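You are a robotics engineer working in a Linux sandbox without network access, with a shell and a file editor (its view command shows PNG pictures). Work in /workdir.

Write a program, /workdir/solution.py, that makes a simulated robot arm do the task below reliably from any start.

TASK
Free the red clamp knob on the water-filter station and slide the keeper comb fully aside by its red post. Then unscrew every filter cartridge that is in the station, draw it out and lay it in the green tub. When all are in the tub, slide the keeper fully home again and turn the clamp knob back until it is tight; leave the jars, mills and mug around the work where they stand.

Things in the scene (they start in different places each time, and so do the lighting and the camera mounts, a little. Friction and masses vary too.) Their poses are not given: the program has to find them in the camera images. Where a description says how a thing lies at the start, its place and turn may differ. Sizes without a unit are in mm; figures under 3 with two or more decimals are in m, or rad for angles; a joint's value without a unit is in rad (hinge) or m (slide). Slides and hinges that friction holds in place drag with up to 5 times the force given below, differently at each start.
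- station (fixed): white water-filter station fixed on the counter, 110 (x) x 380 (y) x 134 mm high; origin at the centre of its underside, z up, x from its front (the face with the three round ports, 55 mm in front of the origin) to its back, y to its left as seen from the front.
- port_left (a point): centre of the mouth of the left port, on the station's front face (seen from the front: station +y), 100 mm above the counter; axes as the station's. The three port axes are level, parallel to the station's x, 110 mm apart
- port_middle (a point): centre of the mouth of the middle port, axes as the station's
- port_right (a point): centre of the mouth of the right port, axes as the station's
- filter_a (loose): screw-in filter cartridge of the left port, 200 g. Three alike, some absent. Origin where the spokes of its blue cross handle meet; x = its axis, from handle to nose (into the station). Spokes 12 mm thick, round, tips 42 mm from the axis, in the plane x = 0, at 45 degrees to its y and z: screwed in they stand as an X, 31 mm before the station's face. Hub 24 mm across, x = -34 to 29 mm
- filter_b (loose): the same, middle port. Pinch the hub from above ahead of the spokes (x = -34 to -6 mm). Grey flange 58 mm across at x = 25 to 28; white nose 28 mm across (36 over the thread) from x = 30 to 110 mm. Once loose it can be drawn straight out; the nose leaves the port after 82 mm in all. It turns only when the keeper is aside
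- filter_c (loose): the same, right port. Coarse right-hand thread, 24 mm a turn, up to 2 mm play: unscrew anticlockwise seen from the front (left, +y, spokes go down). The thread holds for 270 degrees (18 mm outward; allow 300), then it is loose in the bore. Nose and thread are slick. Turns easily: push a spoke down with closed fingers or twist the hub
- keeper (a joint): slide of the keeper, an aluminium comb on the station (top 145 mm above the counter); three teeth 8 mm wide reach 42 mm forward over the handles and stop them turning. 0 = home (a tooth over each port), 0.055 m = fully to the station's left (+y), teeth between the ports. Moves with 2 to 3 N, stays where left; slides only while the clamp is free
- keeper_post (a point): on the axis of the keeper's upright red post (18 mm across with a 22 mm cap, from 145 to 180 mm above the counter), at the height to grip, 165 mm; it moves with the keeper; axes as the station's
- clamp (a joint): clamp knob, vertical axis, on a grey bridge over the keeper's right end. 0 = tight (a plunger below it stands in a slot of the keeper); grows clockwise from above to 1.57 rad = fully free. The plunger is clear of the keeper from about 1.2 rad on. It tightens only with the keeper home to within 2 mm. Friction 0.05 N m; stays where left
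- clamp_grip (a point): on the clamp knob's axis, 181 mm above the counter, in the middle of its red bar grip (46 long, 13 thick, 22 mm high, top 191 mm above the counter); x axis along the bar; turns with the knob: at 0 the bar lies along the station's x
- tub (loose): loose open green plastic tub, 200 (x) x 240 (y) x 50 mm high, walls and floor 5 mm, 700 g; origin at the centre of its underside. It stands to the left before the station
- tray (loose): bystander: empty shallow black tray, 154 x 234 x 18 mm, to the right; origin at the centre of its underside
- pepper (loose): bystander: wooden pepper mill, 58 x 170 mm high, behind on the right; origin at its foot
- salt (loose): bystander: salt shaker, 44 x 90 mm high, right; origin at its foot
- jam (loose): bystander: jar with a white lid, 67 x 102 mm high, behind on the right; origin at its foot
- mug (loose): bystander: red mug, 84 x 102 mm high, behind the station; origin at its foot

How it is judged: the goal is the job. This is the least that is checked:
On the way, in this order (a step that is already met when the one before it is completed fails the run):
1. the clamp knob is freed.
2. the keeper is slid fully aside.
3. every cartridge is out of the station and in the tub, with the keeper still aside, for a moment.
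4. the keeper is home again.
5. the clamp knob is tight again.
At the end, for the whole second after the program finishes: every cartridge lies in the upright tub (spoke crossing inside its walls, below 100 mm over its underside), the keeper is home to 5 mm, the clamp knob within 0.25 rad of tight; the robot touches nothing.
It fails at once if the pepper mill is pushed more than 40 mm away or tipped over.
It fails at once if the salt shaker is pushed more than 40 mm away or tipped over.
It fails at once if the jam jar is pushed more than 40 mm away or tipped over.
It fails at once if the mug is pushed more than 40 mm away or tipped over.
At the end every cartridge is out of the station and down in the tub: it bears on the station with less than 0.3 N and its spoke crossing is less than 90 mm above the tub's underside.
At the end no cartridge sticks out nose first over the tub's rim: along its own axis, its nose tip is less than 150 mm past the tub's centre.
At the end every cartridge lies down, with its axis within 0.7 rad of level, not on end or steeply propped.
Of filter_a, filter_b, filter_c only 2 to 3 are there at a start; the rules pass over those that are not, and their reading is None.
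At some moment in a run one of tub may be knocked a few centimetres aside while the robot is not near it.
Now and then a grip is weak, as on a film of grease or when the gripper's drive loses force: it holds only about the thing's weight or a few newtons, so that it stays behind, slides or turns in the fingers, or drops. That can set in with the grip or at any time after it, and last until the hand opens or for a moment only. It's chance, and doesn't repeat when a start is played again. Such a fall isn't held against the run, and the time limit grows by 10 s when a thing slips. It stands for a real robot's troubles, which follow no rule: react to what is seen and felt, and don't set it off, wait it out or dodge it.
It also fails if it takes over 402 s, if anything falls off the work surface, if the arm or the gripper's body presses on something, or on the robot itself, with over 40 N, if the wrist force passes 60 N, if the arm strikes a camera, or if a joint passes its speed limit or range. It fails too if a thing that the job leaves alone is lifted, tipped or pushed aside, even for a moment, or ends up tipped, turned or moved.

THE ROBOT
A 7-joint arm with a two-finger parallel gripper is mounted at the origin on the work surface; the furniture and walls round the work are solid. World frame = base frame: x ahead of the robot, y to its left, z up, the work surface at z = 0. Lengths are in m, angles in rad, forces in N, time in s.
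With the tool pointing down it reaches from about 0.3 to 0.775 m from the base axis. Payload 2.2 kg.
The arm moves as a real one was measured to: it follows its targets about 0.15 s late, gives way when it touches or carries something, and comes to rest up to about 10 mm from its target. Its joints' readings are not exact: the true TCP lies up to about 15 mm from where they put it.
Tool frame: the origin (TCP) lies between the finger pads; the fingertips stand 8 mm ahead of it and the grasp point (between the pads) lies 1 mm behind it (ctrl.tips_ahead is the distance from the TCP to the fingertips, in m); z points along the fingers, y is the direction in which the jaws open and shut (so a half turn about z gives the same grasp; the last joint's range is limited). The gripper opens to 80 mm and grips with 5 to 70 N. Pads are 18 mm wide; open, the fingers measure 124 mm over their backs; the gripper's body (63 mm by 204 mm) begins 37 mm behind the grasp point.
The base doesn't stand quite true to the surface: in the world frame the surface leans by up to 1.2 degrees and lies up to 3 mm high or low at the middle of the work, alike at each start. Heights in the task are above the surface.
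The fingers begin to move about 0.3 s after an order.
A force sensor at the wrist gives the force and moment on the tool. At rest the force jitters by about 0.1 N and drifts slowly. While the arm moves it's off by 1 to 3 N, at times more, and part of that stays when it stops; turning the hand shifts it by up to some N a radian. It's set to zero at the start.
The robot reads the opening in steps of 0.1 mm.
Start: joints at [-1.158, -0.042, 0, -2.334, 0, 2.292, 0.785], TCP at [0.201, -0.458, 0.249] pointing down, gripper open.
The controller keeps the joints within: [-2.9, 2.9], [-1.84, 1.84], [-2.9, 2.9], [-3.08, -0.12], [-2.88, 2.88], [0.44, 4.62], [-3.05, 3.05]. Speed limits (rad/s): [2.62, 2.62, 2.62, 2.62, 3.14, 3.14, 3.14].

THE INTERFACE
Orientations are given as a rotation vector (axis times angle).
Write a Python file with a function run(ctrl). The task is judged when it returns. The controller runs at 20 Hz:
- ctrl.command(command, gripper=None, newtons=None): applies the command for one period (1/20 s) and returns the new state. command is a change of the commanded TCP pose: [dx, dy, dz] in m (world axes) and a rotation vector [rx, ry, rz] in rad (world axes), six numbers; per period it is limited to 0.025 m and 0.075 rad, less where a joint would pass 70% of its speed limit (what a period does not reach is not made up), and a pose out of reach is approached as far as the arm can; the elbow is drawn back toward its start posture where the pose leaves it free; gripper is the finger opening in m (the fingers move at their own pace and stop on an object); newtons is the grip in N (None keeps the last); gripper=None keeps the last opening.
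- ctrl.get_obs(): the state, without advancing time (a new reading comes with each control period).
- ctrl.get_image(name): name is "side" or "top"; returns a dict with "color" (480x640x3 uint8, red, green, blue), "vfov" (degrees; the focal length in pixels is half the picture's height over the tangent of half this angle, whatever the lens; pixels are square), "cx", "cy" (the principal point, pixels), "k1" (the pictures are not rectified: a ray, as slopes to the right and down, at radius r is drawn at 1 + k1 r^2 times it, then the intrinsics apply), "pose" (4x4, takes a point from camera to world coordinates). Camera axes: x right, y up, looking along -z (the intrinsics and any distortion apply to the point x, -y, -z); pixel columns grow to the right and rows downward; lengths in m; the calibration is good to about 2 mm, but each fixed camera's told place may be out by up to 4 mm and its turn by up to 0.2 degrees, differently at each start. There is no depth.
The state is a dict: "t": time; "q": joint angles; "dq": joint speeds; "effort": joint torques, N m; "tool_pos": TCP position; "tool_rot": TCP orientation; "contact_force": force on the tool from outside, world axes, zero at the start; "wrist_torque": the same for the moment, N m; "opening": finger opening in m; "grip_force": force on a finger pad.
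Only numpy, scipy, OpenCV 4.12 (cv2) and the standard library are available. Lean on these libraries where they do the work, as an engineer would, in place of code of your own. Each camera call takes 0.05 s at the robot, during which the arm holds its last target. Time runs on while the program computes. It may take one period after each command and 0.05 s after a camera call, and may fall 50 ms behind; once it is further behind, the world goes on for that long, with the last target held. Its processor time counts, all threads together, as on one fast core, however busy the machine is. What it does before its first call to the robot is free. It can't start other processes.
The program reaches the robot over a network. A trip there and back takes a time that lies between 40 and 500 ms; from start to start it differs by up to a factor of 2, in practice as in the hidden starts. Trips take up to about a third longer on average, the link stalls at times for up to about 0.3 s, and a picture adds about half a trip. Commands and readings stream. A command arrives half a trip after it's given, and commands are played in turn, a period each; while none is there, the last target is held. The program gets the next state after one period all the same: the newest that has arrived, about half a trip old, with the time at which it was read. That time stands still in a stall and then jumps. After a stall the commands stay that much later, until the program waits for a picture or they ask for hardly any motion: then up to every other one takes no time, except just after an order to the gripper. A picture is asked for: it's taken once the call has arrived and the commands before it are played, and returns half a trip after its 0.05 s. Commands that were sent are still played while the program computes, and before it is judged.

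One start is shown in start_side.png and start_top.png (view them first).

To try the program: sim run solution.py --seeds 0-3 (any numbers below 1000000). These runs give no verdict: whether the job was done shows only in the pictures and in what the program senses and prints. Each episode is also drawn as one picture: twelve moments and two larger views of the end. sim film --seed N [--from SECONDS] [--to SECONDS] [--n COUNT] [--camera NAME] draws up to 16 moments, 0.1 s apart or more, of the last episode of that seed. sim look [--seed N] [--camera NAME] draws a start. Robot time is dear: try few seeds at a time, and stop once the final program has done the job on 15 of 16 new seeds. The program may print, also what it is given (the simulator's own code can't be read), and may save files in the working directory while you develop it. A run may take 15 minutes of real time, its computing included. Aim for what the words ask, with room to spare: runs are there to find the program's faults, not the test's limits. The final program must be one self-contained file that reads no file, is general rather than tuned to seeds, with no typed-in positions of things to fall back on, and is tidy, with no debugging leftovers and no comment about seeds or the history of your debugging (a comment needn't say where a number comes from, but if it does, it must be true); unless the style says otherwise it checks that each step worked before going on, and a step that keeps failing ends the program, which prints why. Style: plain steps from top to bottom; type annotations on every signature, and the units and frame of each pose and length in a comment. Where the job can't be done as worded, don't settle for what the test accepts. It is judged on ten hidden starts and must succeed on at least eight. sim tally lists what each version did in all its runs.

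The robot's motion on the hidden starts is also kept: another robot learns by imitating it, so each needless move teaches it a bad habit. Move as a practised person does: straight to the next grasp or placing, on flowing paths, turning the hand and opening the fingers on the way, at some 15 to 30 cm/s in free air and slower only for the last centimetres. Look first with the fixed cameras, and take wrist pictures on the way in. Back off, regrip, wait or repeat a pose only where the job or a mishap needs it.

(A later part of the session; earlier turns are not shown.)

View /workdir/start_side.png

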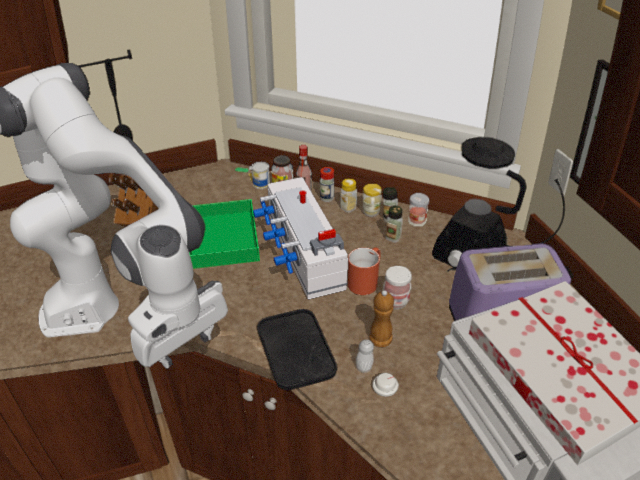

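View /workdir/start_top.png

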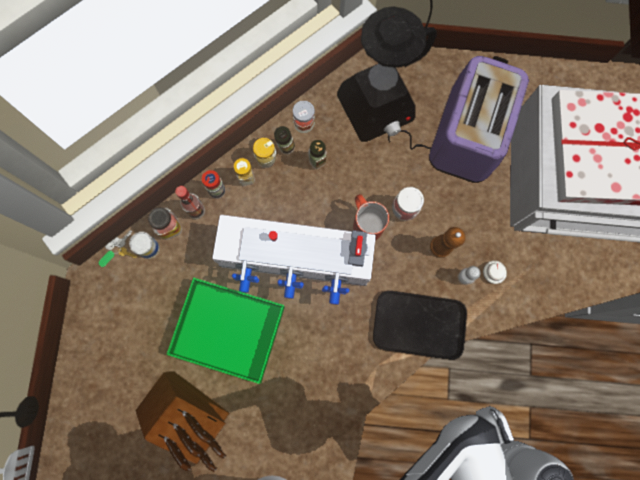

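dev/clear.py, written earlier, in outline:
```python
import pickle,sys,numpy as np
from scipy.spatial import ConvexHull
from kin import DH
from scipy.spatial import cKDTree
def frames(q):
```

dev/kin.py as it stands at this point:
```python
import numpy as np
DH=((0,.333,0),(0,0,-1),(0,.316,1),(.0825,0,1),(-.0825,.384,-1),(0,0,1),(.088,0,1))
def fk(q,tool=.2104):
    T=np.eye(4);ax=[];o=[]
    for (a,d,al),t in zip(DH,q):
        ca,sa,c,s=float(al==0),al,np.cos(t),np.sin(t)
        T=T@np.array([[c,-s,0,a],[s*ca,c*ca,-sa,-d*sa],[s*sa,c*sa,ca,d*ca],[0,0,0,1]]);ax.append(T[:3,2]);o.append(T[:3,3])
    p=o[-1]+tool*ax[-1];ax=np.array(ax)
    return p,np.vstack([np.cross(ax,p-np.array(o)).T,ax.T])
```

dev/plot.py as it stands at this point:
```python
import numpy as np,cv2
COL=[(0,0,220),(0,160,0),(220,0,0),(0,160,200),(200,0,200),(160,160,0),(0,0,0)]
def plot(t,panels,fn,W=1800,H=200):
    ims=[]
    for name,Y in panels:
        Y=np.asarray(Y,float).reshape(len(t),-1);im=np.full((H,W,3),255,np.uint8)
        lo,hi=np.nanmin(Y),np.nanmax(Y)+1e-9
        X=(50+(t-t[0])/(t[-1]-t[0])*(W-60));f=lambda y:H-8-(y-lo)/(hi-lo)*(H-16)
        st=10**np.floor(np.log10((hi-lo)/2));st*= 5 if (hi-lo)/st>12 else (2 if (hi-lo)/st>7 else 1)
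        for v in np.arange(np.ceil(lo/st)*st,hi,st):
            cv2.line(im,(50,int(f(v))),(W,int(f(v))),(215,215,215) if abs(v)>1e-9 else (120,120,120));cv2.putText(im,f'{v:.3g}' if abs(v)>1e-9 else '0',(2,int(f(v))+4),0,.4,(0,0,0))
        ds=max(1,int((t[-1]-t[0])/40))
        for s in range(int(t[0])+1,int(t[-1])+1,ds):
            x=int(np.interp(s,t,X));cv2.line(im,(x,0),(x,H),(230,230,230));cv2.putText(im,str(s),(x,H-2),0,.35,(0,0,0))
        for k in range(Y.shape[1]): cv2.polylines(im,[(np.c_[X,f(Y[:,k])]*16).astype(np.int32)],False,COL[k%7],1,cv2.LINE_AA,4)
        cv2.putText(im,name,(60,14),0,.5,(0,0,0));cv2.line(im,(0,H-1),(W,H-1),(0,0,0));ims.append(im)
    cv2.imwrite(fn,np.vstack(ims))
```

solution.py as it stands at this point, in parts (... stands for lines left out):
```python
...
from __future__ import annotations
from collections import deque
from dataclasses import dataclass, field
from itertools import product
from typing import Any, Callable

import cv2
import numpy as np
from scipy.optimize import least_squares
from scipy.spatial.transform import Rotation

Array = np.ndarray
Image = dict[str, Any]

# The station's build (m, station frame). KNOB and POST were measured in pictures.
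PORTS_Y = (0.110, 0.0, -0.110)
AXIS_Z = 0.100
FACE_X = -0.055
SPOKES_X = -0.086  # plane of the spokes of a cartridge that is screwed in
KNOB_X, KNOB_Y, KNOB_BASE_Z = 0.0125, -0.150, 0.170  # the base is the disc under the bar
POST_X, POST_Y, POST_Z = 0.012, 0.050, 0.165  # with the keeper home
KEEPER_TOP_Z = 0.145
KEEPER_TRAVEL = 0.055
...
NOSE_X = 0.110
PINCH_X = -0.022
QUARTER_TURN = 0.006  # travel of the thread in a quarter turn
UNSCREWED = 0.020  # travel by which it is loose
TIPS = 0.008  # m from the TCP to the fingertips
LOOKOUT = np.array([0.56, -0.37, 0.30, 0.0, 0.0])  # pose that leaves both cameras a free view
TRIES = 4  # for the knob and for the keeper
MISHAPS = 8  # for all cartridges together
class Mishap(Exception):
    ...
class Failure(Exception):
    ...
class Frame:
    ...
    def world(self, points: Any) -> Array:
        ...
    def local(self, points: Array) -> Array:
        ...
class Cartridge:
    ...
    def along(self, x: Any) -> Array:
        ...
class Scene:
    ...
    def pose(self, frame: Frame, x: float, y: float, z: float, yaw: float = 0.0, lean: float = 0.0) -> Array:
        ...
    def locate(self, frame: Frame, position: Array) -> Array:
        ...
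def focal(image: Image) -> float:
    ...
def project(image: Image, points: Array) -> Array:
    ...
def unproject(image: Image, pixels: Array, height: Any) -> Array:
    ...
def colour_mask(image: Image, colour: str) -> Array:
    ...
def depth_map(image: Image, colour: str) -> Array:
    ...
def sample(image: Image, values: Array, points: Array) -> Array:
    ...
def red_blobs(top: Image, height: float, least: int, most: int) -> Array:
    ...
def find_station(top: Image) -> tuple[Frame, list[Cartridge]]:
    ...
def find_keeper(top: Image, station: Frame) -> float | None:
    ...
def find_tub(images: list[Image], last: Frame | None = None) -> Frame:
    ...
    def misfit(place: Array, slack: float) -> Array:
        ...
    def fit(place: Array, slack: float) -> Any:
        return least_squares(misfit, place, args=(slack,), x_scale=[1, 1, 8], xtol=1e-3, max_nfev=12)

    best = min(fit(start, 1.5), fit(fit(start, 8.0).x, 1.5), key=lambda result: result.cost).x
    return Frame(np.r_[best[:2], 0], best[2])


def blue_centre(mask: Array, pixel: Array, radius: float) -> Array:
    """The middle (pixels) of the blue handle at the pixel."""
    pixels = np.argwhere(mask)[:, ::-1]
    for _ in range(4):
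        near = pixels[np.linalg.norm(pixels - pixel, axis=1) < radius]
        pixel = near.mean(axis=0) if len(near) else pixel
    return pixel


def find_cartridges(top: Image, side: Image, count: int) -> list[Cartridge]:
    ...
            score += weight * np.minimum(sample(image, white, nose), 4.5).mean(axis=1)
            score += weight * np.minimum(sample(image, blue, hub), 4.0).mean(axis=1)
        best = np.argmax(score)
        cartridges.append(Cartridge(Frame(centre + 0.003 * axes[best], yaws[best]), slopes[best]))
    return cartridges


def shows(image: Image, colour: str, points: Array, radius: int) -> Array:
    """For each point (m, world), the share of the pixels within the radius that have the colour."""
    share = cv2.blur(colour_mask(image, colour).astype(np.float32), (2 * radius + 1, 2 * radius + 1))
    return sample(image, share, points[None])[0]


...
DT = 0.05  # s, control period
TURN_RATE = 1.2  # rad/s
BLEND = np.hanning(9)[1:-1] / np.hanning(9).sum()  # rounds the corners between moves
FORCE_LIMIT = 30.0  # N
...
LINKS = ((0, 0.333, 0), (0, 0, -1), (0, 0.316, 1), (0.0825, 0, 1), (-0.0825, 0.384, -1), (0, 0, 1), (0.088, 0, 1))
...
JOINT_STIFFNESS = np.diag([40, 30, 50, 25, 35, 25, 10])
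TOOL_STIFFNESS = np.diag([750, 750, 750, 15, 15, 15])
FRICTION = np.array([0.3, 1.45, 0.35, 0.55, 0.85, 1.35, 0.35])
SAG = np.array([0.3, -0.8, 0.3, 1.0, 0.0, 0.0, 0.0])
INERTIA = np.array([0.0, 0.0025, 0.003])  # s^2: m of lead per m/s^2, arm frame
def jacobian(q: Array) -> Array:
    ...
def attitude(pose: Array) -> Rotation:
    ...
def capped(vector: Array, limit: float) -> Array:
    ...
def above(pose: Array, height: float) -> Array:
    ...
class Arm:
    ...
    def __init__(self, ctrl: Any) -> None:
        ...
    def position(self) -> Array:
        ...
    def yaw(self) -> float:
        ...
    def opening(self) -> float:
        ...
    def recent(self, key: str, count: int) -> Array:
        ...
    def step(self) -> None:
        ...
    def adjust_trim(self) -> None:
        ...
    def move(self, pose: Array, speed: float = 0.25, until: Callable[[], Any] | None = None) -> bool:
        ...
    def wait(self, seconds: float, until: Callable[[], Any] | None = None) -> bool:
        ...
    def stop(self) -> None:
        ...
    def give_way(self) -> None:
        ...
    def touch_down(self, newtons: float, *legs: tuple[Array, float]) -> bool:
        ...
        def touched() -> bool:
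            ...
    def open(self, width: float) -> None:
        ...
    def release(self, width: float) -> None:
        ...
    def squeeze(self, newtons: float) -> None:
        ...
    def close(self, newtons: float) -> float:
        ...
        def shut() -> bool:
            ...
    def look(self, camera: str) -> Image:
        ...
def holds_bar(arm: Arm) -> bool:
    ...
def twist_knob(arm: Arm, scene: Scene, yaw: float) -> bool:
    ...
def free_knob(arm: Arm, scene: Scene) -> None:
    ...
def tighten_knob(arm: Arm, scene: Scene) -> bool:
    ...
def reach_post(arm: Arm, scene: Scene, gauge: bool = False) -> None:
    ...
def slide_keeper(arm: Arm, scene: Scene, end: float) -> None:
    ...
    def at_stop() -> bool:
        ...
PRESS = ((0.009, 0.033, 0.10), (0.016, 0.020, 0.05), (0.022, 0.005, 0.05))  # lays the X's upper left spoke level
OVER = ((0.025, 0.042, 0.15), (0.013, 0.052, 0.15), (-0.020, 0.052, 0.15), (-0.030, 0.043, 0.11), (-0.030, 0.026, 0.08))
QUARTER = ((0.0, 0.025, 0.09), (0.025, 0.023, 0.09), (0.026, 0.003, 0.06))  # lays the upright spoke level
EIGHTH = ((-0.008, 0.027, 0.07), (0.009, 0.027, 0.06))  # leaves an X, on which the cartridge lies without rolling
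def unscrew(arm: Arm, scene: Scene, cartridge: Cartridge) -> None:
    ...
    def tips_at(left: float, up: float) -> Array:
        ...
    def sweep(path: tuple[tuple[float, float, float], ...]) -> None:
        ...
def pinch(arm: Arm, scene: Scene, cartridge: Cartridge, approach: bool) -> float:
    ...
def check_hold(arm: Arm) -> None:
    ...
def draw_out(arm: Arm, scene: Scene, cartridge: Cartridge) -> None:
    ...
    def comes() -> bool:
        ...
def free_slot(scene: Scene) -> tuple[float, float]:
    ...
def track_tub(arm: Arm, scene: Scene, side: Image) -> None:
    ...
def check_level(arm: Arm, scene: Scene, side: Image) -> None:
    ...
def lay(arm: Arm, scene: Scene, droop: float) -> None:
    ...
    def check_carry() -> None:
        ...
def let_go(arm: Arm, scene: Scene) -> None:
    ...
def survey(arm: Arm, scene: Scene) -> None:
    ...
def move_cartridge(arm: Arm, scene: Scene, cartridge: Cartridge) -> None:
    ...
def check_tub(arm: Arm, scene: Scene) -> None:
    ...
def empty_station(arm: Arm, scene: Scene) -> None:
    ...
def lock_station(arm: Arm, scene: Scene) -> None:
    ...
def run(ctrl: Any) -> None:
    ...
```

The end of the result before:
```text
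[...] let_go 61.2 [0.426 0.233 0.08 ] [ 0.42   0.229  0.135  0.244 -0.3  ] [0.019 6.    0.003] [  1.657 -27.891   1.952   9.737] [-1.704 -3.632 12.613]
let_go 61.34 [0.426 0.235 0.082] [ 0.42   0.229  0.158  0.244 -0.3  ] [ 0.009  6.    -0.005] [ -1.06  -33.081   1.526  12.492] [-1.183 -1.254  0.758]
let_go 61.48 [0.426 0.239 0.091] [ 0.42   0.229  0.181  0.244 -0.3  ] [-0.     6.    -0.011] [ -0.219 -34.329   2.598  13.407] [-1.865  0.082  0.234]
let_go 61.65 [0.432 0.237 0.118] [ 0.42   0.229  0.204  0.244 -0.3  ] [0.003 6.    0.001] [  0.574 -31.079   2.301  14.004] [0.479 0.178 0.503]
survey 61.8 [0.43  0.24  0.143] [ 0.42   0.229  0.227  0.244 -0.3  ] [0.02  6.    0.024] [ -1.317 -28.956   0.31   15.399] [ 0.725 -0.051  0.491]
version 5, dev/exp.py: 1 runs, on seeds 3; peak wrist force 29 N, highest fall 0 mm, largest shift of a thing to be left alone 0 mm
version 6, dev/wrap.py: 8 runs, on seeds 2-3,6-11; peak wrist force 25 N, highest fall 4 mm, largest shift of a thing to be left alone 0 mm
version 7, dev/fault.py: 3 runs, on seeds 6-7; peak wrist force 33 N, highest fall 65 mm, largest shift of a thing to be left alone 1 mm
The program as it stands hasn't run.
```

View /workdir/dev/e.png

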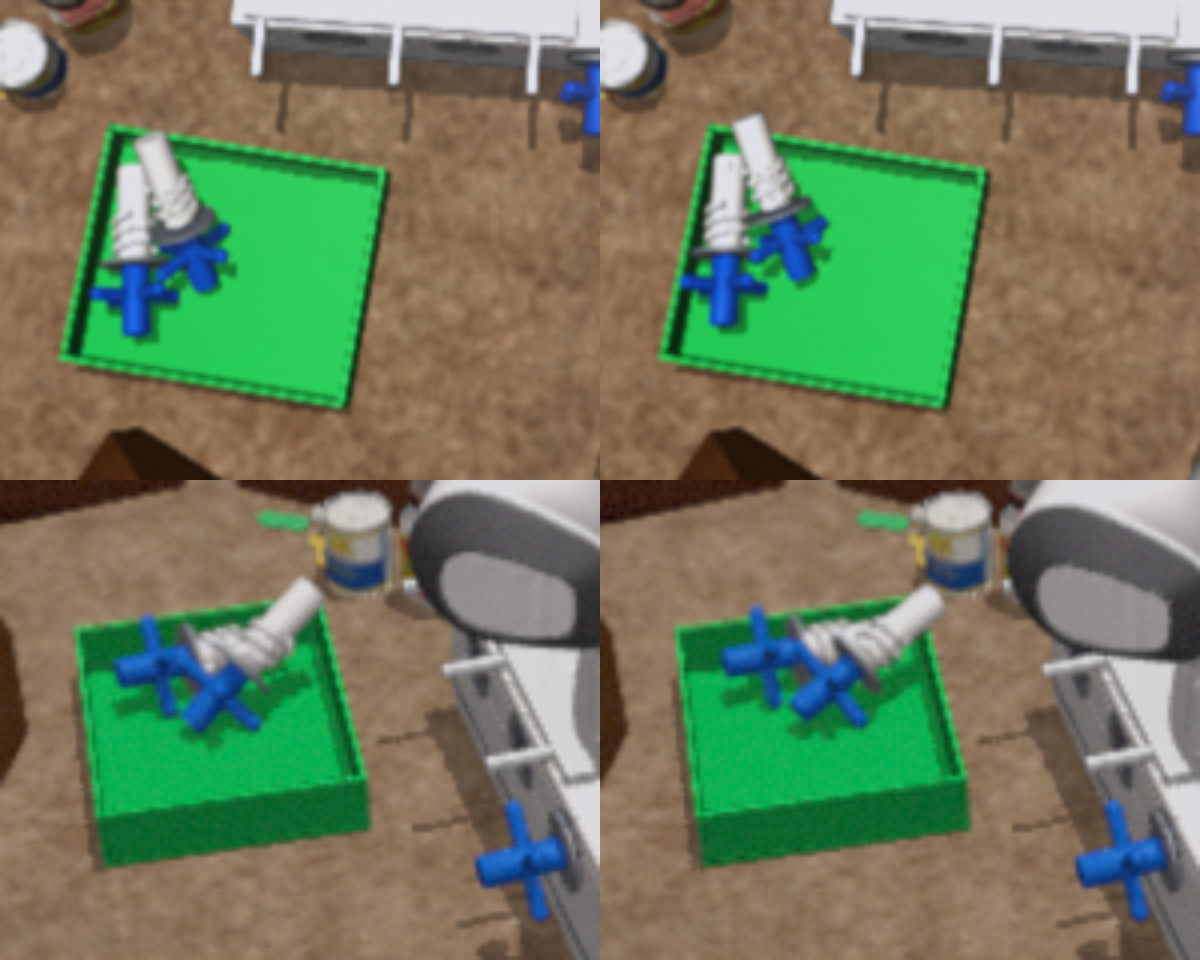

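```bash
cd /workdir; cat > dev/eff.py <<'E'
import sys,pickle,glob,numpy as np
from clear import *
from kin import fk
from plot import plot
def reg(q):
    F=frames(q);A=np.zeros((7,28));g=np.array([0,0,1.])
    for j in range(7):
        z,o=F[j][:3,2],F[j][:3,3]
        for i in range(j,7):
            A[j,4*i]=np.cross(z,F[i][:3,3]-o)@g
            for k in range(3): A[j,4*i+1+k]=np.cross(z,F[i][:3,k])@g
    return A
V2=np.r_[V,[(.185,.075,.325),(.115,.15,.31)]];h2=ConvexHull(V2)
u=np.array([.5,.866,0]);v=np.array([-.866,.5,0]);print('uv',V2@u,V2@v)
def cl2(q):
    T=frames(q)[4];W=P@T[:3,:3].T+T[:3,3]-[0,-.005,.006]
    hull=((W@h2.equations[:,:3].T+h2.equations[:,3]).max(1)-R).min()
    return hull,clear(q)[0],T[:3,3]
fs=['data/run22805421.pkl','data/run22718139.pkl','data/run22634618.pkl','data/run22748778.pkl','data/run22737826.pkl'];D=[]
for f in fs:
    L=pickle.load(open(f,'rb'))[0][::2];D.append((L,np.array([reg(l['q']) for l in L]),np.array([l['effort']+fk(l['q'])[1][:3].T@l['contact_force'] for l in L])))
A=np.concatenate([d[1] for d in D[3:]]).reshape(-1,28);x=np.linalg.lstsq(A,np.concatenate([d[2] for d in D[3:]]).ravel(),rcond=1e-5)[0]
for f,(L,A,b) in zip(fs,D):
    r=b-A@x;c=[cl2(l['q']) for l in L];H=np.array([k[0] for k in c]);print(f,'res',abs(r[:,[1,3]]).max(0))
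    idx=np.where(H<(0.035 if f==fs[0] else H.min()+.004))[0]
    for i in idx[:14]: print('  ',i*.1,round(c[i][0],3),round(c[i][1],3),c[i][2],r[i,:4].round(1))
    if f==fs[0]:
        for i in idx[-6:]: print('  ',i*.1,round(c[i][0],3),round(c[i][1],3),c[i][2],r[i,:4].round(1))
E
python3 dev/eff.py
```

```text
uv [0.309 0.384 0.386 0.196 0.223 0.306 0.382 0.383 0.193 0.22  0.157 0.187] [-0.119 -0.12  -0.118 -0.119 -0.126 -0.014 -0.015 -0.013 -0.014 -0.021 -0.123 -0.025]
data/run22805421.pkl res [6.76  7.203]
   30.3 0.034 0.063 [0.355 0.228 0.286] [ 0.8  2.2 -0.5 -0.3]
   30.400000000000002 0.034 0.062 [0.356 0.229 0.284] [ 0.7  1.7 -0.5  0.2]
   30.5 0.034 0.062 [0.356 0.23  0.283] [ 1.2  2.4 -0.1 -0.1]
   30.6 0.034 0.062 [0.357 0.231 0.282] [ 0.9  2.2 -0.4  0.2]
   30.700000000000003 0.034 0.062 [0.357 0.231 0.279] [ 1.1  1.9 -0.1  0.2]
   30.8 0.035 0.062 [0.358 0.231 0.278] [ 1.   1.2 -0.2  0.8]
   48.5 0.033 0.058 [0.346 0.175 0.305] [ 0.7  1.8 -0.8 -0.6]
   48.6 0.027 0.053 [0.346 0.175 0.299] [ 0.8  1.2 -0.6  0.4]
   48.7 0.027 0.05 [0.346 0.175 0.295] [ 0.9  1.4 -0.5  0.3]
   48.800000000000004 0.027 0.048 [0.346 0.175 0.291] [ 1.   1.7 -0.4  0.1]
   48.900000000000006 0.027 0.047 [0.347 0.175 0.289] [ 0.9  1.6 -0.5  0.5]
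   49.0 0.024 0.046 [0.348 0.176 0.286] [ 1.2  1.5 -0.2  0.5]
   49.1 0.023 0.046 [0.349 0.176 0.283] [ 1.   1.6 -0.4  0.3]
   49.2 0.023 0.046 [0.35  0.177 0.282] [ 1.   1.5 -0.5  0.2]
   58.6 -0.018 0.007 [0.33  0.142 0.307] [-0.6 -2.2  0.9 -0.7]
   58.7 0.001 0.02 [0.321 0.149 0.322] [-1.5 -1.6 -0.2 -0.9]
   58.800000000000004 0.02 0.036 [0.313 0.154 0.337] [-1.3 -1.6  0.1 -1.1]
   64.4 0.033 0.058 [0.3   0.154 0.346] [ 0.7  2.  -1.  -0.5]
   64.5 0.025 0.047 [0.303 0.151 0.336] [ 1.7  2.1 -0.8 -0. ]
   64.60000000000001 0.025 0.047 [0.303 0.151 0.336] [ 1.7  2.1 -0.8 -0. ]
data/run22718139.pkl res [5.17  2.923]
   62.2 -0.009 0.042 [0.261 0.093 0.31 ] [ 1.   1.  -0.8  0.7]
   62.300000000000004 -0.009 0.036 [0.262 0.094 0.304] [ 0.6  0.9 -1.2  0.6]
   62.400000000000006 -0.013 0.03 [0.263 0.095 0.298] [ 0.5 -0.1 -1.3  1.3]
   62.5 -0.012 0.026 [0.265 0.096 0.293] [ 0.8 -0.  -0.9  0.4]
   62.6 -0.012 0.024 [0.266 0.097 0.291] [ 0.6  0.2 -1.1  0.3]
   62.7 -0.011 0.024 [0.267 0.097 0.291] [ 0.8  0.7 -0.9  0. ]
   62.800000000000004 -0.011 0.024 [0.267 0.097 0.291] [ 0.8  0.6 -1.   0.2]
   62.900000000000006 -0.011 0.024 [0.267 0.097 0.291] [ 0.8  0.8 -0.9 -0. ]
   63.0 -0.012 0.024 [0.267 0.097 0.291] [ 0.8  0.8 -1.   0.2]
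   63.1 -0.011 0.024 [0.267 0.097 0.291] [ 0.8  0.8 -1.   0.1]
   63.2 -0.011 0.024 [0.267 0.097 0.291] [ 0.8  0.8 -0.9  0.1]
   63.300000000000004 -0.011 0.024 [0.267 0.097 0.291] [ 0.9 -1.9 -1.   0.4]
   63.400000000000006 -0.011 0.025 [0.267 0.097 0.292] [ 0.9 -5.  -0.9  0.6]
data/run22634618.pkl res [5.395 3.455]
   85.2 -0.014 0.037 [0.262 0.13  0.31 ] [ 1.1  1.1 -0.7  0.6]
   85.30000000000001 -0.014 0.031 [0.262 0.13  0.304] [ 0.7  0.5 -1.   0.7]
   85.4 -0.014 0.026 [0.263 0.131 0.3  ] [ 0.8 -0.  -0.9  0.7]
   85.5 -0.015 0.023 [0.265 0.132 0.297] [ 0.9  0.1 -0.9  0.4]
   85.60000000000001 -0.015 0.023 [0.266 0.133 0.296] [ 1.   0.5 -0.8  0.3]
   85.7 -0.015 0.023 [0.266 0.133 0.296] [ 0.9  0.6 -0.9  0.2]
   85.80000000000001 -0.015 0.023 [0.266 0.133 0.296] [ 0.8  0.6 -0.9  0.2]
   85.9 -0.015 0.023 [0.266 0.133 0.296] [ 0.9  0.2 -0.9  0.3]
   86.0 -0.015 0.023 [0.266 0.133 0.297] [ 0.8  0.2 -0.9  0.3]
   86.10000000000001 -0.014 0.023 [0.267 0.133 0.297] [ 0.8  0.3 -1.   0.2]
   86.2 -0.014 0.023 [0.267 0.133 0.297] [ 0.9  0.3 -0.9  0.2]
   86.30000000000001 -0.014 0.023 [0.267 0.133 0.297] [ 0.9 -0.9 -0.9  0.4]
   86.4 -0.014 0.024 [0.267 0.133 0.297] [ 1.  -3.5 -0.9  0.7]
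   117.9 -0.012 0.03 [0.267 0.158 0.307] [ 0.8  1.4 -0.9  0.6]
data/run22748778.pkl res [5.384 2.745]
   46.1 0.01 0.042 [0.305 0.112 0.303] [ 0.7  0.9 -1.   0.3]
   46.2 0.01 0.039 [0.306 0.112 0.3  ] [ 0.6  1.  -1.1  0.5]
   46.300000000000004 0.01 0.037 [0.306 0.112 0.297] [ 0.7  1.3 -0.9  0.4]
   46.400000000000006 0.011 0.035 [0.307 0.113 0.294] [ 0.7  0.9 -0.9  0.5]
   46.5 0.011 0.034 [0.308 0.113 0.293] [ 0.8  1.1 -0.8  0.1]
   46.6 0.011 0.034 [0.308 0.114 0.292] [ 0.7  1.3 -1.   0.1]
   46.7 0.011 0.034 [0.308 0.114 0.292] [ 0.7  1.3 -0.9  0.1]
   46.800000000000004 0.011 0.034 [0.308 0.114 0.292] [ 0.7  1.3 -0.9  0.2]
   46.900000000000006 0.011 0.034 [0.308 0.114 0.292] [ 0.7  1.2 -1.   0.4]
   47.0 0.011 0.034 [0.308 0.114 0.292] [ 0.7  1.3 -1.   0.3]
   47.1 0.011 0.034 [0.308 0.114 0.292] [ 0.7  1.2 -1.   0.3]
   47.2 0.011 0.034 [0.308 0.114 0.292] [ 0.6  1.2 -1.1  0.3]
   47.300000000000004 0.012 0.034 [0.309 0.114 0.292] [ 0.7 -0.6 -1.1  0.4]
   47.400000000000006 0.012 0.035 [0.309 0.114 0.293] [ 0.7 -4.4 -1.1  0.9]
data/run22737826.pkl res [5.373 3.036]
   63.7 0.013 0.034 [0.338 0.141 0.288] [ 0.8  1.9 -0.7  0.2]
   63.800000000000004 0.014 0.033 [0.339 0.142 0.286] [ 0.8 -2.4 -0.3  0.4]
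   63.900000000000006 0.014 0.034 [0.339 0.142 0.288] [ 1.  -0.9 -0.4 -0.4]
   64.0 0.014 0.034 [0.339 0.143 0.289] [ 1.  -1.4 -0.5 -0.2]
   64.10000000000001 0.015 0.035 [0.339 0.143 0.29 ] [ 0.9 -0.9 -0.6 -0.6]
   64.2 0.016 0.036 [0.339 0.143 0.29 ] [ 0.8 -0.7 -0.7 -0.9]
   64.3 0.016 0.036 [0.339 0.143 0.291] [ 0.8 -2.3 -0.6 -0.3]
```

```bash
cd /workdir; cat >> dev/eff.py <<'E'
print()
for f,rg in ((fs[0],range(1128,1178)),(fs[2],list(range(1106,1130,4))+list(range(1712,1726,6))+list(range(2356,2372,4)))):
  L=pickle.load(open(f,'rb'))[0]
  for i in rg:
    l=L[i];r=l['effort']+fk(l['q'])[1][:3].T@l['contact_force']-reg(l['q'])@x;T=frames(l['q'])[4]
    print(i,round(l['t'],2),r[:6].round(1),np.array(clear(l['q'])),T[:3,3],T[:3,3]+T[:3,1]*.1,T[:3,2])
E
python3 dev/eff.py | sed -n '/^$/,$p'
```

```text

1128 59.5 [ 0.5  1.9 -1.4  0.2 -0.8  0.6] [0.04  6.    0.029] [0.297 0.144 0.34 ] [0.218 0.201 0.318] [ 0.396  0.197 -0.897]
1129 59.52 [ 0.8  2.6 -1.8 -0.5 -0.7  0.3] [0.037 6.    0.024] [0.3   0.142 0.337] [0.219 0.197 0.314] [ 0.388  0.195 -0.901]
1130 59.6 [ 2.2  3.2 -1.1 -2.4 -2.3  1.2] [0.03  6.    0.014] [0.308 0.139 0.329] [0.224 0.187 0.305] [ 0.373  0.192 -0.908]
1131 59.64 [ 1.1  4.8 -1.8 -3.9 -1.2  0.3] [0.027 6.    0.01 ] [0.314 0.138 0.326] [0.228 0.183 0.301] [ 0.369  0.192 -0.909]
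1132 59.7 [ 1.   6.8 -1.5 -7.2 -1.6  0.2] [0.023 6.    0.006] [0.321 0.137 0.321] [0.233 0.176 0.294] [ 0.364  0.19  -0.912]
1133 59.75 [ 1.   4.8 -0.8 -4.2 -0.9  0.8] [0.02  6.    0.002] [0.328 0.135 0.316] [0.238 0.17  0.288] [ 0.358  0.186 -0.915]
1134 59.8 [ 1.5  5.8  0.2 -5.6 -0.7  0.2] [ 0.017  6.    -0.003] [0.332 0.133 0.309] [0.24  0.163 0.281] [ 0.345  0.177 -0.922]
1135 59.85 [ 1.6  3.4  0.5 -1.9 -0.3  0.4] [ 0.015  6.    -0.008] [0.334 0.13  0.301] [0.242 0.156 0.273] [ 0.331  0.167 -0.929]
1136 59.9 [ 1.4  1.7  0.3 -0.6 -0.4  0.6] [ 0.014  6.    -0.012] [0.336 0.128 0.294] [0.243 0.151 0.266] [ 0.316  0.156 -0.936]
1137 59.95 [ 1.2  1.4 -0.  -0.5 -0.5  0.5] [ 0.012  6.    -0.014] [0.338 0.127 0.287] [0.244 0.147 0.26 ] [ 0.304  0.147 -0.941]
1138 60.0 [ 1.5  0.8  0.4  0.4 -0.5  0.9] [ 0.011  6.    -0.014] [0.341 0.126 0.282] [0.246 0.144 0.255] [ 0.297  0.138 -0.945]
1139 60.02 [ 1.7  1.3  0.6 -0.4 -0.6  0.8] [ 0.011  6.    -0.014] [0.342 0.125 0.28 ] [0.247 0.143 0.253] [ 0.295  0.135 -0.946]
1140 60.1 [ 1.   0.  -0.2 -0.3 -0.6  0.9] [ 0.01   6.    -0.012] [0.345 0.125 0.275] [0.25  0.139 0.248] [ 0.292  0.124 -0.948]
1141 60.15 [ 1.4  1.7  0.2 -1.  -0.7  0.5] [ 0.012  6.    -0.01 ] [0.348 0.125 0.274] [0.252 0.137 0.246] [ 0.294  0.118 -0.948]
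1142 60.19 [ 1.9  3.7  0.6 -1.7 -0.8  0.6] [ 0.013  6.    -0.008] [0.349 0.124 0.274] [0.254 0.135 0.246] [ 0.298  0.113 -0.948]
1143 60.24 [ 0.9  2.9 -0.5 -0.9 -0.7  0.5] [ 0.014  6.    -0.007] [0.35  0.124 0.274] [0.255 0.133 0.245] [ 0.301  0.107 -0.948]
1144 60.29 [ 0.6  2.9 -0.8 -1.2 -0.7  0.4] [ 0.015  6.    -0.005] [0.352 0.125 0.273] [0.257 0.131 0.244] [ 0.304  0.101 -0.947]
1145 60.34 [ 0.5  2.8 -0.9 -0.9 -0.7  0.4] [ 0.017  6.    -0.003] [0.353 0.124 0.273] [0.258 0.129 0.243] [ 0.308  0.095 -0.947]
1146 60.4 [ 0.7  3.1 -0.8 -1.  -0.8  0.3] [ 0.019  6.    -0.001] [0.355 0.124 0.273] [0.26  0.126 0.242] [ 0.312  0.087 -0.946]
1147 60.43 [ 0.8  3.4 -0.8 -1.5 -0.8  0.2] [0.021 6.    0.001] [0.356 0.123 0.273] [0.261 0.125 0.241] [ 0.315  0.082 -0.946]
1148 60.49 [ 0.8  3.3 -0.9 -1.3 -0.8  0.2] [0.023 6.    0.004] [0.359 0.122 0.272] [0.264 0.121 0.24 ] [ 0.32   0.073 -0.945]
1149 60.55 [ 0.9  2.7 -0.9 -1.7 -0.9  0.1] [0.027 6.    0.008] [0.361 0.121 0.272] [0.266 0.118 0.239] [ 0.325  0.062 -0.944]
1150 60.6 [ 1.3  3.2 -0.7 -1.4 -0.9  0. ] [0.029 6.    0.01 ] [0.363 0.119 0.271] [0.268 0.114 0.238] [ 0.328  0.053 -0.943]
1151 60.65 [ 1.3  2.9 -0.8 -1.1 -0.8  0.1] [0.032 6.    0.013] [0.364 0.118 0.271] [0.27  0.111 0.237] [ 0.332  0.043 -0.942]
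1152 60.68 [-0.5  0.9  1.5 -1.5  0.2 -0.4] [0.034 6.    0.015] [0.365 0.118 0.271] [0.272 0.109 0.237] [ 0.335  0.037 -0.941]
1153 60.75 [-2.7  0.5  2.7 -3.   2.2 -1.8] [0.034 6.    0.015] [0.366 0.119 0.271] [0.272 0.11  0.237] [ 0.337  0.035 -0.941]
1154 60.79 [-1.6  0.1  1.3 -2.7  1.3 -1.4] [0.03  6.    0.013] [0.365 0.121 0.271] [0.271 0.113 0.237] [ 0.335  0.04  -0.941]
1155 60.85 [-2.1 -1.  -0.9 -2.4  0.8 -1.2] [0.026 6.    0.009] [0.363 0.123 0.27 ] [0.269 0.119 0.237] [ 0.33   0.048 -0.943]
1156 60.9 [-0.8  0.4  0.4 -2.5  0.9 -1.3] [0.024 6.    0.007] [0.362 0.123 0.269] [0.268 0.121 0.237] [ 0.327  0.051 -0.944]
1157 60.94 [-0.5  0.2  0.8 -2.3  1.  -1.2] [0.023 6.    0.007] [0.362 0.123 0.269] [0.267 0.122 0.237] [ 0.325  0.051 -0.944]
1158 61.0 [-0.5 -0.1  0.8 -2.4  1.1 -1. ] [0.022 6.    0.006] [0.361 0.122 0.269] [0.267 0.122 0.236] [ 0.323  0.051 -0.945]
1159 61.04 [ 0.1  0.   0.9 -2.4  1.1 -0.9] [0.022 6.    0.006] [0.361 0.122 0.269] [0.266 0.123 0.236] [ 0.322  0.05  -0.945]
1160 61.09 [ 0.8 -0.3  1.1 -2.7  1.1 -1.3] [0.021 6.    0.005] [0.361 0.122 0.269] [0.266 0.123 0.236] [ 0.322  0.05  -0.946]
1161 61.15 [ 1.4 -0.7  1.7 -2.3  1.2 -1.5] [0.021 6.    0.004] [0.36  0.122 0.269] [0.265 0.124 0.237] [ 0.321  0.051 -0.946]
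1162 61.2 [ 0.5 -1.   1.7 -2.4  1.5 -1.4] [0.019 6.    0.003] [0.359 0.123 0.269] [0.264 0.126 0.237] [ 0.321  0.053 -0.946]
1163 61.25 [-0.8 -0.6  1.9 -2.7  1.6 -1.4] [0.017 6.    0.001] [0.358 0.125 0.27 ] [0.263 0.13  0.238] [ 0.32   0.057 -0.946]
1164 61.3 [-1.2 -1.1  2.3 -2.5  1.5 -1. ] [ 0.013  6.    -0.002] [0.355 0.127 0.271] [0.261 0.135 0.239] [ 0.319  0.063 -0.946]
1165 61.34 [-1.3 -1.1  2.1 -2.6  1.5 -1. ] [ 0.009  6.    -0.005] [0.353 0.129 0.272] [0.259 0.14  0.241] [ 0.317  0.069 -0.946]
1166 61.38 [-1.8 -1.6  1.3 -2.5  1.4 -1.1] [ 0.005  6.    -0.009] [0.35  0.132 0.273] [0.256 0.146 0.243] [ 0.314  0.078 -0.946]
1167 61.45 [ 1.8 -2.5  5.5 -2.7  1.7  0.1] [-0.     6.    -0.012] [0.346 0.136 0.276] [0.252 0.155 0.247] [ 0.313  0.093 -0.945]
1168 61.48 [ 0.3 -2.7  3.5 -2.2  2.1 -0.9] [-0.     6.    -0.011] [0.345 0.136 0.278] [0.252 0.157 0.249] [ 0.315  0.098 -0.944]
1169 61.53 [ 1.4 -1.4  3.8 -2.5  1.6 -1.1] [ 0.     6.    -0.009] [0.342 0.136 0.284] [0.25  0.163 0.256] [ 0.321  0.111 -0.94 ]
1170 61.59 [ 1.2 -1.8  3.1 -2.   1.5 -1. ] [ 0.001  6.    -0.005] [0.339 0.137 0.292] [0.248 0.17  0.264] [ 0.33   0.126 -0.935]
1171 61.65 [ 0.5 -1.8  2.1 -1.3  1.3 -1. ] [0.003 6.    0.001] [0.334 0.139 0.3  ] [0.246 0.179 0.274] [ 0.341  0.142 -0.929]
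1172 61.7 [-0.6 -2.2  0.9 -0.7  1.4 -0.9] [0.007 6.    0.008] [0.33  0.142 0.307] [0.244 0.187 0.282] [ 0.351  0.157 -0.923]
1173 61.74 [-0.2 -1.7  1.2 -1.1  1.2 -0.9] [0.011 6.    0.014] [0.326 0.145 0.314] [0.242 0.193 0.289] [ 0.36   0.168 -0.918]
1174 61.8 [-1.5 -1.6 -0.2 -0.9  1.2 -1.1] [0.02  6.    0.024] [0.321 0.149 0.322] [0.239 0.202 0.299] [ 0.374  0.183 -0.909]
1175 61.84 [-1.5 -1.1 -0.2 -1.7  1.2 -1.4] [0.026 6.    0.032] [0.318 0.151 0.329] [0.238 0.208 0.307] [ 0.385  0.192 -0.903]
1176 61.9 [-1.3 -1.6  0.1 -1.1  1.  -1.2] [0.036 6.    0.042] [0.313 0.154 0.337] [0.237 0.215 0.317] [ 0.401  0.204 -0.893]
1177 61.94 [-0.4 -1.7  0.7 -1.1  1.  -1.1] [0.043 6.    0.049] [0.311 0.156 0.343] [0.236 0.219 0.324] [ 0.413  0.212 -0.886]
1106 57.48 [-0.9  0.6 -1.  -0.5  1.  -1. ] [0.084 2.    0.081] [0.3   0.178 0.36 ] [0.27  0.273 0.373] [ 0.437  0.26  -0.861]
1110 57.67 [-1.9  2.9 -2.  -0.4  0.6 -0.8] [0.081 1.    0.079] [0.301 0.183 0.356] [0.277 0.278 0.373] [ 0.426  0.262 -0.866]
1114 57.88 [ 0.5  0.4  0.2 -0.   0.6  1. ] [0.067 1.    0.071] [0.307 0.18  0.338] [0.29  0.277 0.356] [ 0.389  0.239 -0.889]
1118 58.08 [ 1.1  1.2  0.9 -1.   0.6  0.7] [0.053 1.    0.062] [0.306 0.181 0.322] [0.291 0.278 0.341] [ 0.352  0.225 -0.908]
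1122 58.27 [ 0.7  1.7  0.7 -0.5  0.7  0.7] [0.041 1.    0.054] [0.304 0.183 0.311] [0.291 0.281 0.329] [ 0.323  0.215 -0.922]
1126 58.48 [0.8 1.2 0.8 0.7 0.7 0.9] [0.03  1.    0.047] [0.304 0.184 0.298] [0.292 0.282 0.315] [ 0.293  0.204 -0.934]
1712 88.91 [ 1.   0.5 -0.8  0.3  0.7  0.8] [0.023 4.    0.006] [0.266 0.133 0.296] [0.268 0.232 0.311] [ 0.25   0.136 -0.959]
1718 89.21 [ 0.9  0.2 -0.9  0.3  0.7  0.8] [0.023 4.    0.006] [0.266 0.133 0.296] [0.268 0.232 0.311] [ 0.251  0.136 -0.958]
1724 89.51 [ 0.9  0.3 -0.9  0.2  0.7  0.7] [0.023 4.    0.007] [0.267 0.133 0.297] [0.268 0.232 0.311] [ 0.252  0.136 -0.958]
2356 123.17 [ 1.6  0.2 -0.2  1.1  0.7  0.7] [0.035 3.    0.019] [0.267 0.157 0.312] [0.26  0.255 0.329] [ 0.292  0.185 -0.938]
2360 123.38 [ 0.9  0.9 -0.8  0.2  0.6  0.7] [0.024 3.    0.014] [0.268 0.159 0.301] [0.263 0.257 0.318] [ 0.261  0.177 -0.949]
2364 123.58 [ 1.   0.5 -0.7  0.3  0.7  0.8] [0.02  3.    0.014] [0.272 0.16  0.296] [0.267 0.259 0.313] [ 0.25   0.174 -0.952]
2368 123.76 [ 1.   0.8 -0.7  0.2  0.7  0.7] [0.02  3.    0.014] [0.272 0.161 0.296] [0.267 0.259 0.313] [ 0.251  0.175 -0.952]
```

```bash
cd /workdir; cp solution.py dev/v_before_fit.py; python3 - <<'E'
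s=open('solution.py').read()
def rep(a,b):
    global s
    assert s.count(a)==1,(a,s.count(a));s=s.replace(a,b)
a=s.index("def blue_centre(");b=s.index("def shows(")
s=s[:a]+'''def find_handles(top: Image, side: Image, count: int) -> list[Array]:
    """Rough places (m, world) of up to count blue handles: the thickest blue patches seen from the top."""
    blue = np.argwhere(colour_mask(top, "blue"))[:, ::-1]
    peaks = cv2.GaussianBlur(depth_map(top, "blue"), (0, 0), 2)
    side_peaks = cv2.GaussianBlur(depth_map(side, "blue"), (0, 0), 3)
    handles = []
    while len(handles) < count and peaks.max() > 2.0:
        pixel = peak = np.array(cv2.minMaxLoc(peaks)[3])
        for _ in range(3):
            pixel = blue[np.linalg.norm(blue - pixel, axis=1) < 15].mean(axis=0)
        for spot in (pixel, peak):
            cv2.circle(peaks, np.round(spot).astype(int), 17, 0, -1)
        ray = unproject(top, pixel, np.arange(0.03, 0.125, 0.002)[:, None])
        handles.append(ray[np.argmax(sample(side, side_peaks, ray[None]))])
    return handles


def cartridge_parts() -> tuple[Array, list[int]]:
    """The cartridge as cylinders: their rim points (m, cartridge frame) and whether they are blue (1) or not (2)."""
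    angles = np.arange(8) * np.pi / 4
    parts = [np.array([[x, radius * np.cos(a), radius * np.sin(a)] for x in ends for a in angles]) for ends, radius in (
        ((-0.034, -0.006), 0.012), ((-0.006, 0.025), 0.013), ((-0.041, 0.041), 0.006),
        ((0.025, 0.028), 0.029), ((0.028, 0.068), 0.017), ((0.068, NOSE_X), 0.014))]
    spokes = parts.pop(2)
    return np.array(parts + [spokes[:, [1, 0, 2]], spokes[:, [1, 2, 0]]]), [1, 1, 2, 2, 2, 1, 1]


def box_mask(image: Image, frame: Frame, xs: tuple, ys: tuple, zs: tuple) -> Array:
    """True where a box (its limits in m, in the frame) appears in the image."""
    hull = cv2.convexHull(project(image, frame.world(list(product(xs, ys, zs)))).round().astype(np.int32))
    return cv2.fillConvexPoly(np.zeros(image["color"].shape[:2], np.uint8), hull, 1) > 0


def fit_cartridges(images: list[Image], handles: list[Array], scene: Scene) -> list[Cartridge]:
    """Fit the cartridges at the handles by drawing them into the pictures, wherever and however they lie."""
    parts, colours = cartridge_parts()
    rewards = []  # for each image: what it earns to draw nothing, blue or white on each pixel
    for image in images:
        blue, white = (2.0 * colour_mask(image, colour) - 1 for colour in ("blue", "white"))
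        white[box_mask(image, scene.station, (FACE_X, -FACE_X), (-0.19, 0.19), (0, 0.145)) & (white > 0)] = 0.2
        wall = box_mask(image, scene.tub, (-0.1, 0.1), (-0.12, -0.115), (0, 0.055)) & (colour_mask(image, "green") > 0)
        blue[wall] = white[wall] = 0  # the tub's near wall hides what lies behind it
        rewards.append(np.stack([0 * blue, cv2.GaussianBlur(blue, (0, 0), 1), cv2.GaussianBlur(white, (0, 0), 1)]))

    def outlines(place: Array) -> list[list[tuple[float, Array, int]]]:
        """For each image, each part's distance, outline and colour. place is x, y, z (m, world), roll, slope, yaw."""
        points = parts @ Rotation.from_euler("xyz", place[3:]).as_matrix().T + place[:3]
        return [list(zip(np.linalg.norm(points.mean(axis=1) - image["pose"][:3, 3], axis=1),
                         map(cv2.convexHull, (16 * project(image, points)).astype(np.int32)), colours))
                for image in images]

    def misfit(place: Array, others: list, corners: list[Array]) -> float:
        """Low where this cartridge and the others' outlines together explain the pictures round the handle."""
        cost = 2e4 * (max(0.028 - place[2], 0) + max(0.012 - place[2] + NOSE_X * np.sin(place[4]), 0))
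        for reward, (left, up), *shapes in zip(rewards, corners, outlines(place), *others):
            window = reward[:, up:up + 140, left:left + 140]
            drawing = np.zeros(window.shape[1:], np.uint8)
            for _, hull, colour in sorted(sum(shapes, []), key=lambda shape: -shape[0]):
                cv2.fillConvexPoly(drawing, hull - np.int32([16 * left, 16 * up]), colour, cv2.LINE_8, 4)
            cost -= window[1][drawing == 1].sum() + window[2][drawing == 2].sum()
        return cost

    places: dict[int, Array] = {}
    simplex = np.vstack([np.zeros(6), np.diag([0.008, 0.008, 0.01, 0.35, 0.2, 0.2])])
    for index, handle in 2 * list(enumerate(handles)):  # the second round has all the neighbours in place
        known = ([outlines(place) for i, place in places.items() if i != index],
                 [np.maximum(project(image, handle).astype(int) - 70, 0) for image in images])
        ray = unproject(images[0], project(images[0], handle), np.array([[0.038], [0.07]]))
        starts = [np.r_[point, np.pi / 4, slope, yaw] for point in ray
                  for slope in (-0.7, -0.3, 0.15, 0.55) for yaw in np.radians(np.arange(0, 360, 20))]
        starts = sorted(starts, key=lambda start: misfit(start, *known))[:2] + ([places[index]] if index in places else [])
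        fits = [minimize(misfit, start, known, "Nelder-Mead", options={"initial_simplex": start + simplex, "maxfev": 130})
                for start in starts]
        places[index] = min(fits, key=lambda fit: fit.fun).x
    return [Cartridge(Frame(place[:3], place[5]), place[4]) for place in places.values()]


'''+s[b:]
rep("import least_squares","import least_squares, minimize")
open('solution.py','w').write(s)
E
cat > dev/t2.py <<'E'
import pickle,sys,time,numpy as np,cv2
sys.path.insert(0,'.');import solution as S
np.set_printoptions(precision=3,suppress=True,linewidth=170);o=[]
for f in sys.argv[1:]:
    L,I=pickle.load(open(f,'rb'));V=[i for i in I if i['tag']=='survey']
    for top,side in zip(V[::2],V[1::2]):
        s=top['scene'];sc=S.Scene(S.Frame(*s['st']),S.Frame(*s['tub']),[]);t0=time.process_time()
        sc.tub=S.find_tub([top],S.find_tub([top,side],sc.tub));mid=[0,0,.03]
        d=S.project(side,S.find_tub([side],sc.tub).world(mid))-S.project(side,sc.tub.world(mid));side=dict(side,cx=side['cx']+d[0],cy=side['cy']+d[1])
        H=S.find_handles(top,side,3);free=[h for h in H if not(sc.station.local(h)[0]>-.135 and h[2]>.075)]
        C=S.fit_cartridges([top,side],free,sc);print(f,d,round(time.process_time()-t0,2),[sc.station.local(h) for h in H])
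        for c in C: print('    ',c.frame.origin,round(c.frame.yaw,2),round(c.slope,2))
        row=[]
        for im in(top,side):
            u=S.project(im,np.mean(free,0)).astype(int)-[90,70] if im is top else S.project(im,np.mean(free,0)).astype(int)-[90,70];u=np.maximum(u,0)
            v=cv2.resize(im['color'][u[1]:u[1]+140,u[0]:u[0]+180,::-1],None,fx=2.5,fy=2.5,interpolation=cv2.INTER_CUBIC)
            for c in C:
                p=((S.project(im,c.along([-.034,0,.11]))-u+.3)*2.5).astype(int);cv2.line(v,p[0],p[2],(0,0,255),1);cv2.circle(v,p[1],3,(0,255,255),-1)
            row.append(v)
        o.append(np.hstack(row))
if len(o)%2:o.append(o[0]*0)
cv2.imwrite('dev/e.png',np.vstack([np.hstack(o[i:i+2]) for i in range(0,len(o),2)]))
E
python3 dev/t2.py data/run22805421.pkl data/run22783697.pkl
```

View /workdir/dev/e.png

```text
data/run22805421.pkl [ 1.387 -0.968] 0.64 [array([-0.243,  0.223,  0.038]), array([-0.088, -0.111,  0.1  ]), array([-0.274,  0.263,  0.044])]
     [0.442 0.235 0.038] 0.33 -0.53
     [0.406 0.279 0.042] 0.06 0.01
data/run22805421.pkl [ 1.347 -1.01 ] 0.58 [array([-0.267,  0.276,  0.044]), array([-0.088, -0.111,  0.1  ]), array([-0.229,  0.225,  0.042])]
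     [0.414 0.29  0.041] 0.03 0.05
     [0.452 0.238 0.042] 0.33 -0.3
data/run22783697.pkl [-1.754 -0.209] 0.29 [array([-0.088, -0.111,  0.096]), array([-0.087, -0.   ,  0.098]), array([-0.196,  0.146,  0.032])]
     [0.489 0.198 0.032] 5.47 0.04
data/run22783697.pkl [-1.742 -0.25 ] 0.58 [array([-0.256,  0.178,  0.032]), array([-0.397,  0.364,  0.046]), array([-0.088, -0.111,  0.098])]
     [0.432 0.239 0.031] 0.84 0.09
     [0.307 0.441 0.034] 0.5 -0.03
data/run22783697.pkl [-1.751 -0.129] 0.58 [array([-0.396,  0.363,  0.048]), array([-0.361,  0.301,  0.042]), array([-0.112, -0.109,  0.096])]
     [0.308 0.44  0.035] 0.53 0.0
     [0.338 0.37  0.041] 0.44 0.09
data/run22783697.pkl [-1.599 -0.231] 0.93 [array([-0.397,  0.364,  0.046]), array([-0.361,  0.301,  0.042]), array([-0.147, -0.11 ,  0.03 ])]
     [0.308 0.438 0.037] 0.53 0.02
     [0.337 0.371 0.041] 0.44 0.1
     [ 0.524 -0.06   0.03 ] 6.14 -0.7
data/run22783697.pkl [-1.658 -0.263] 0.91 [array([-0.397,  0.364,  0.046]), array([-0.361,  0.301,  0.042]), array([-0.13 , -0.266,  0.03 ])]
     [0.308 0.439 0.035] 0.54 0.01
     [0.338 0.371 0.04 ] 0.45 0.1
     [ 0.517 -0.24   0.064] 5.28 -1.01
```

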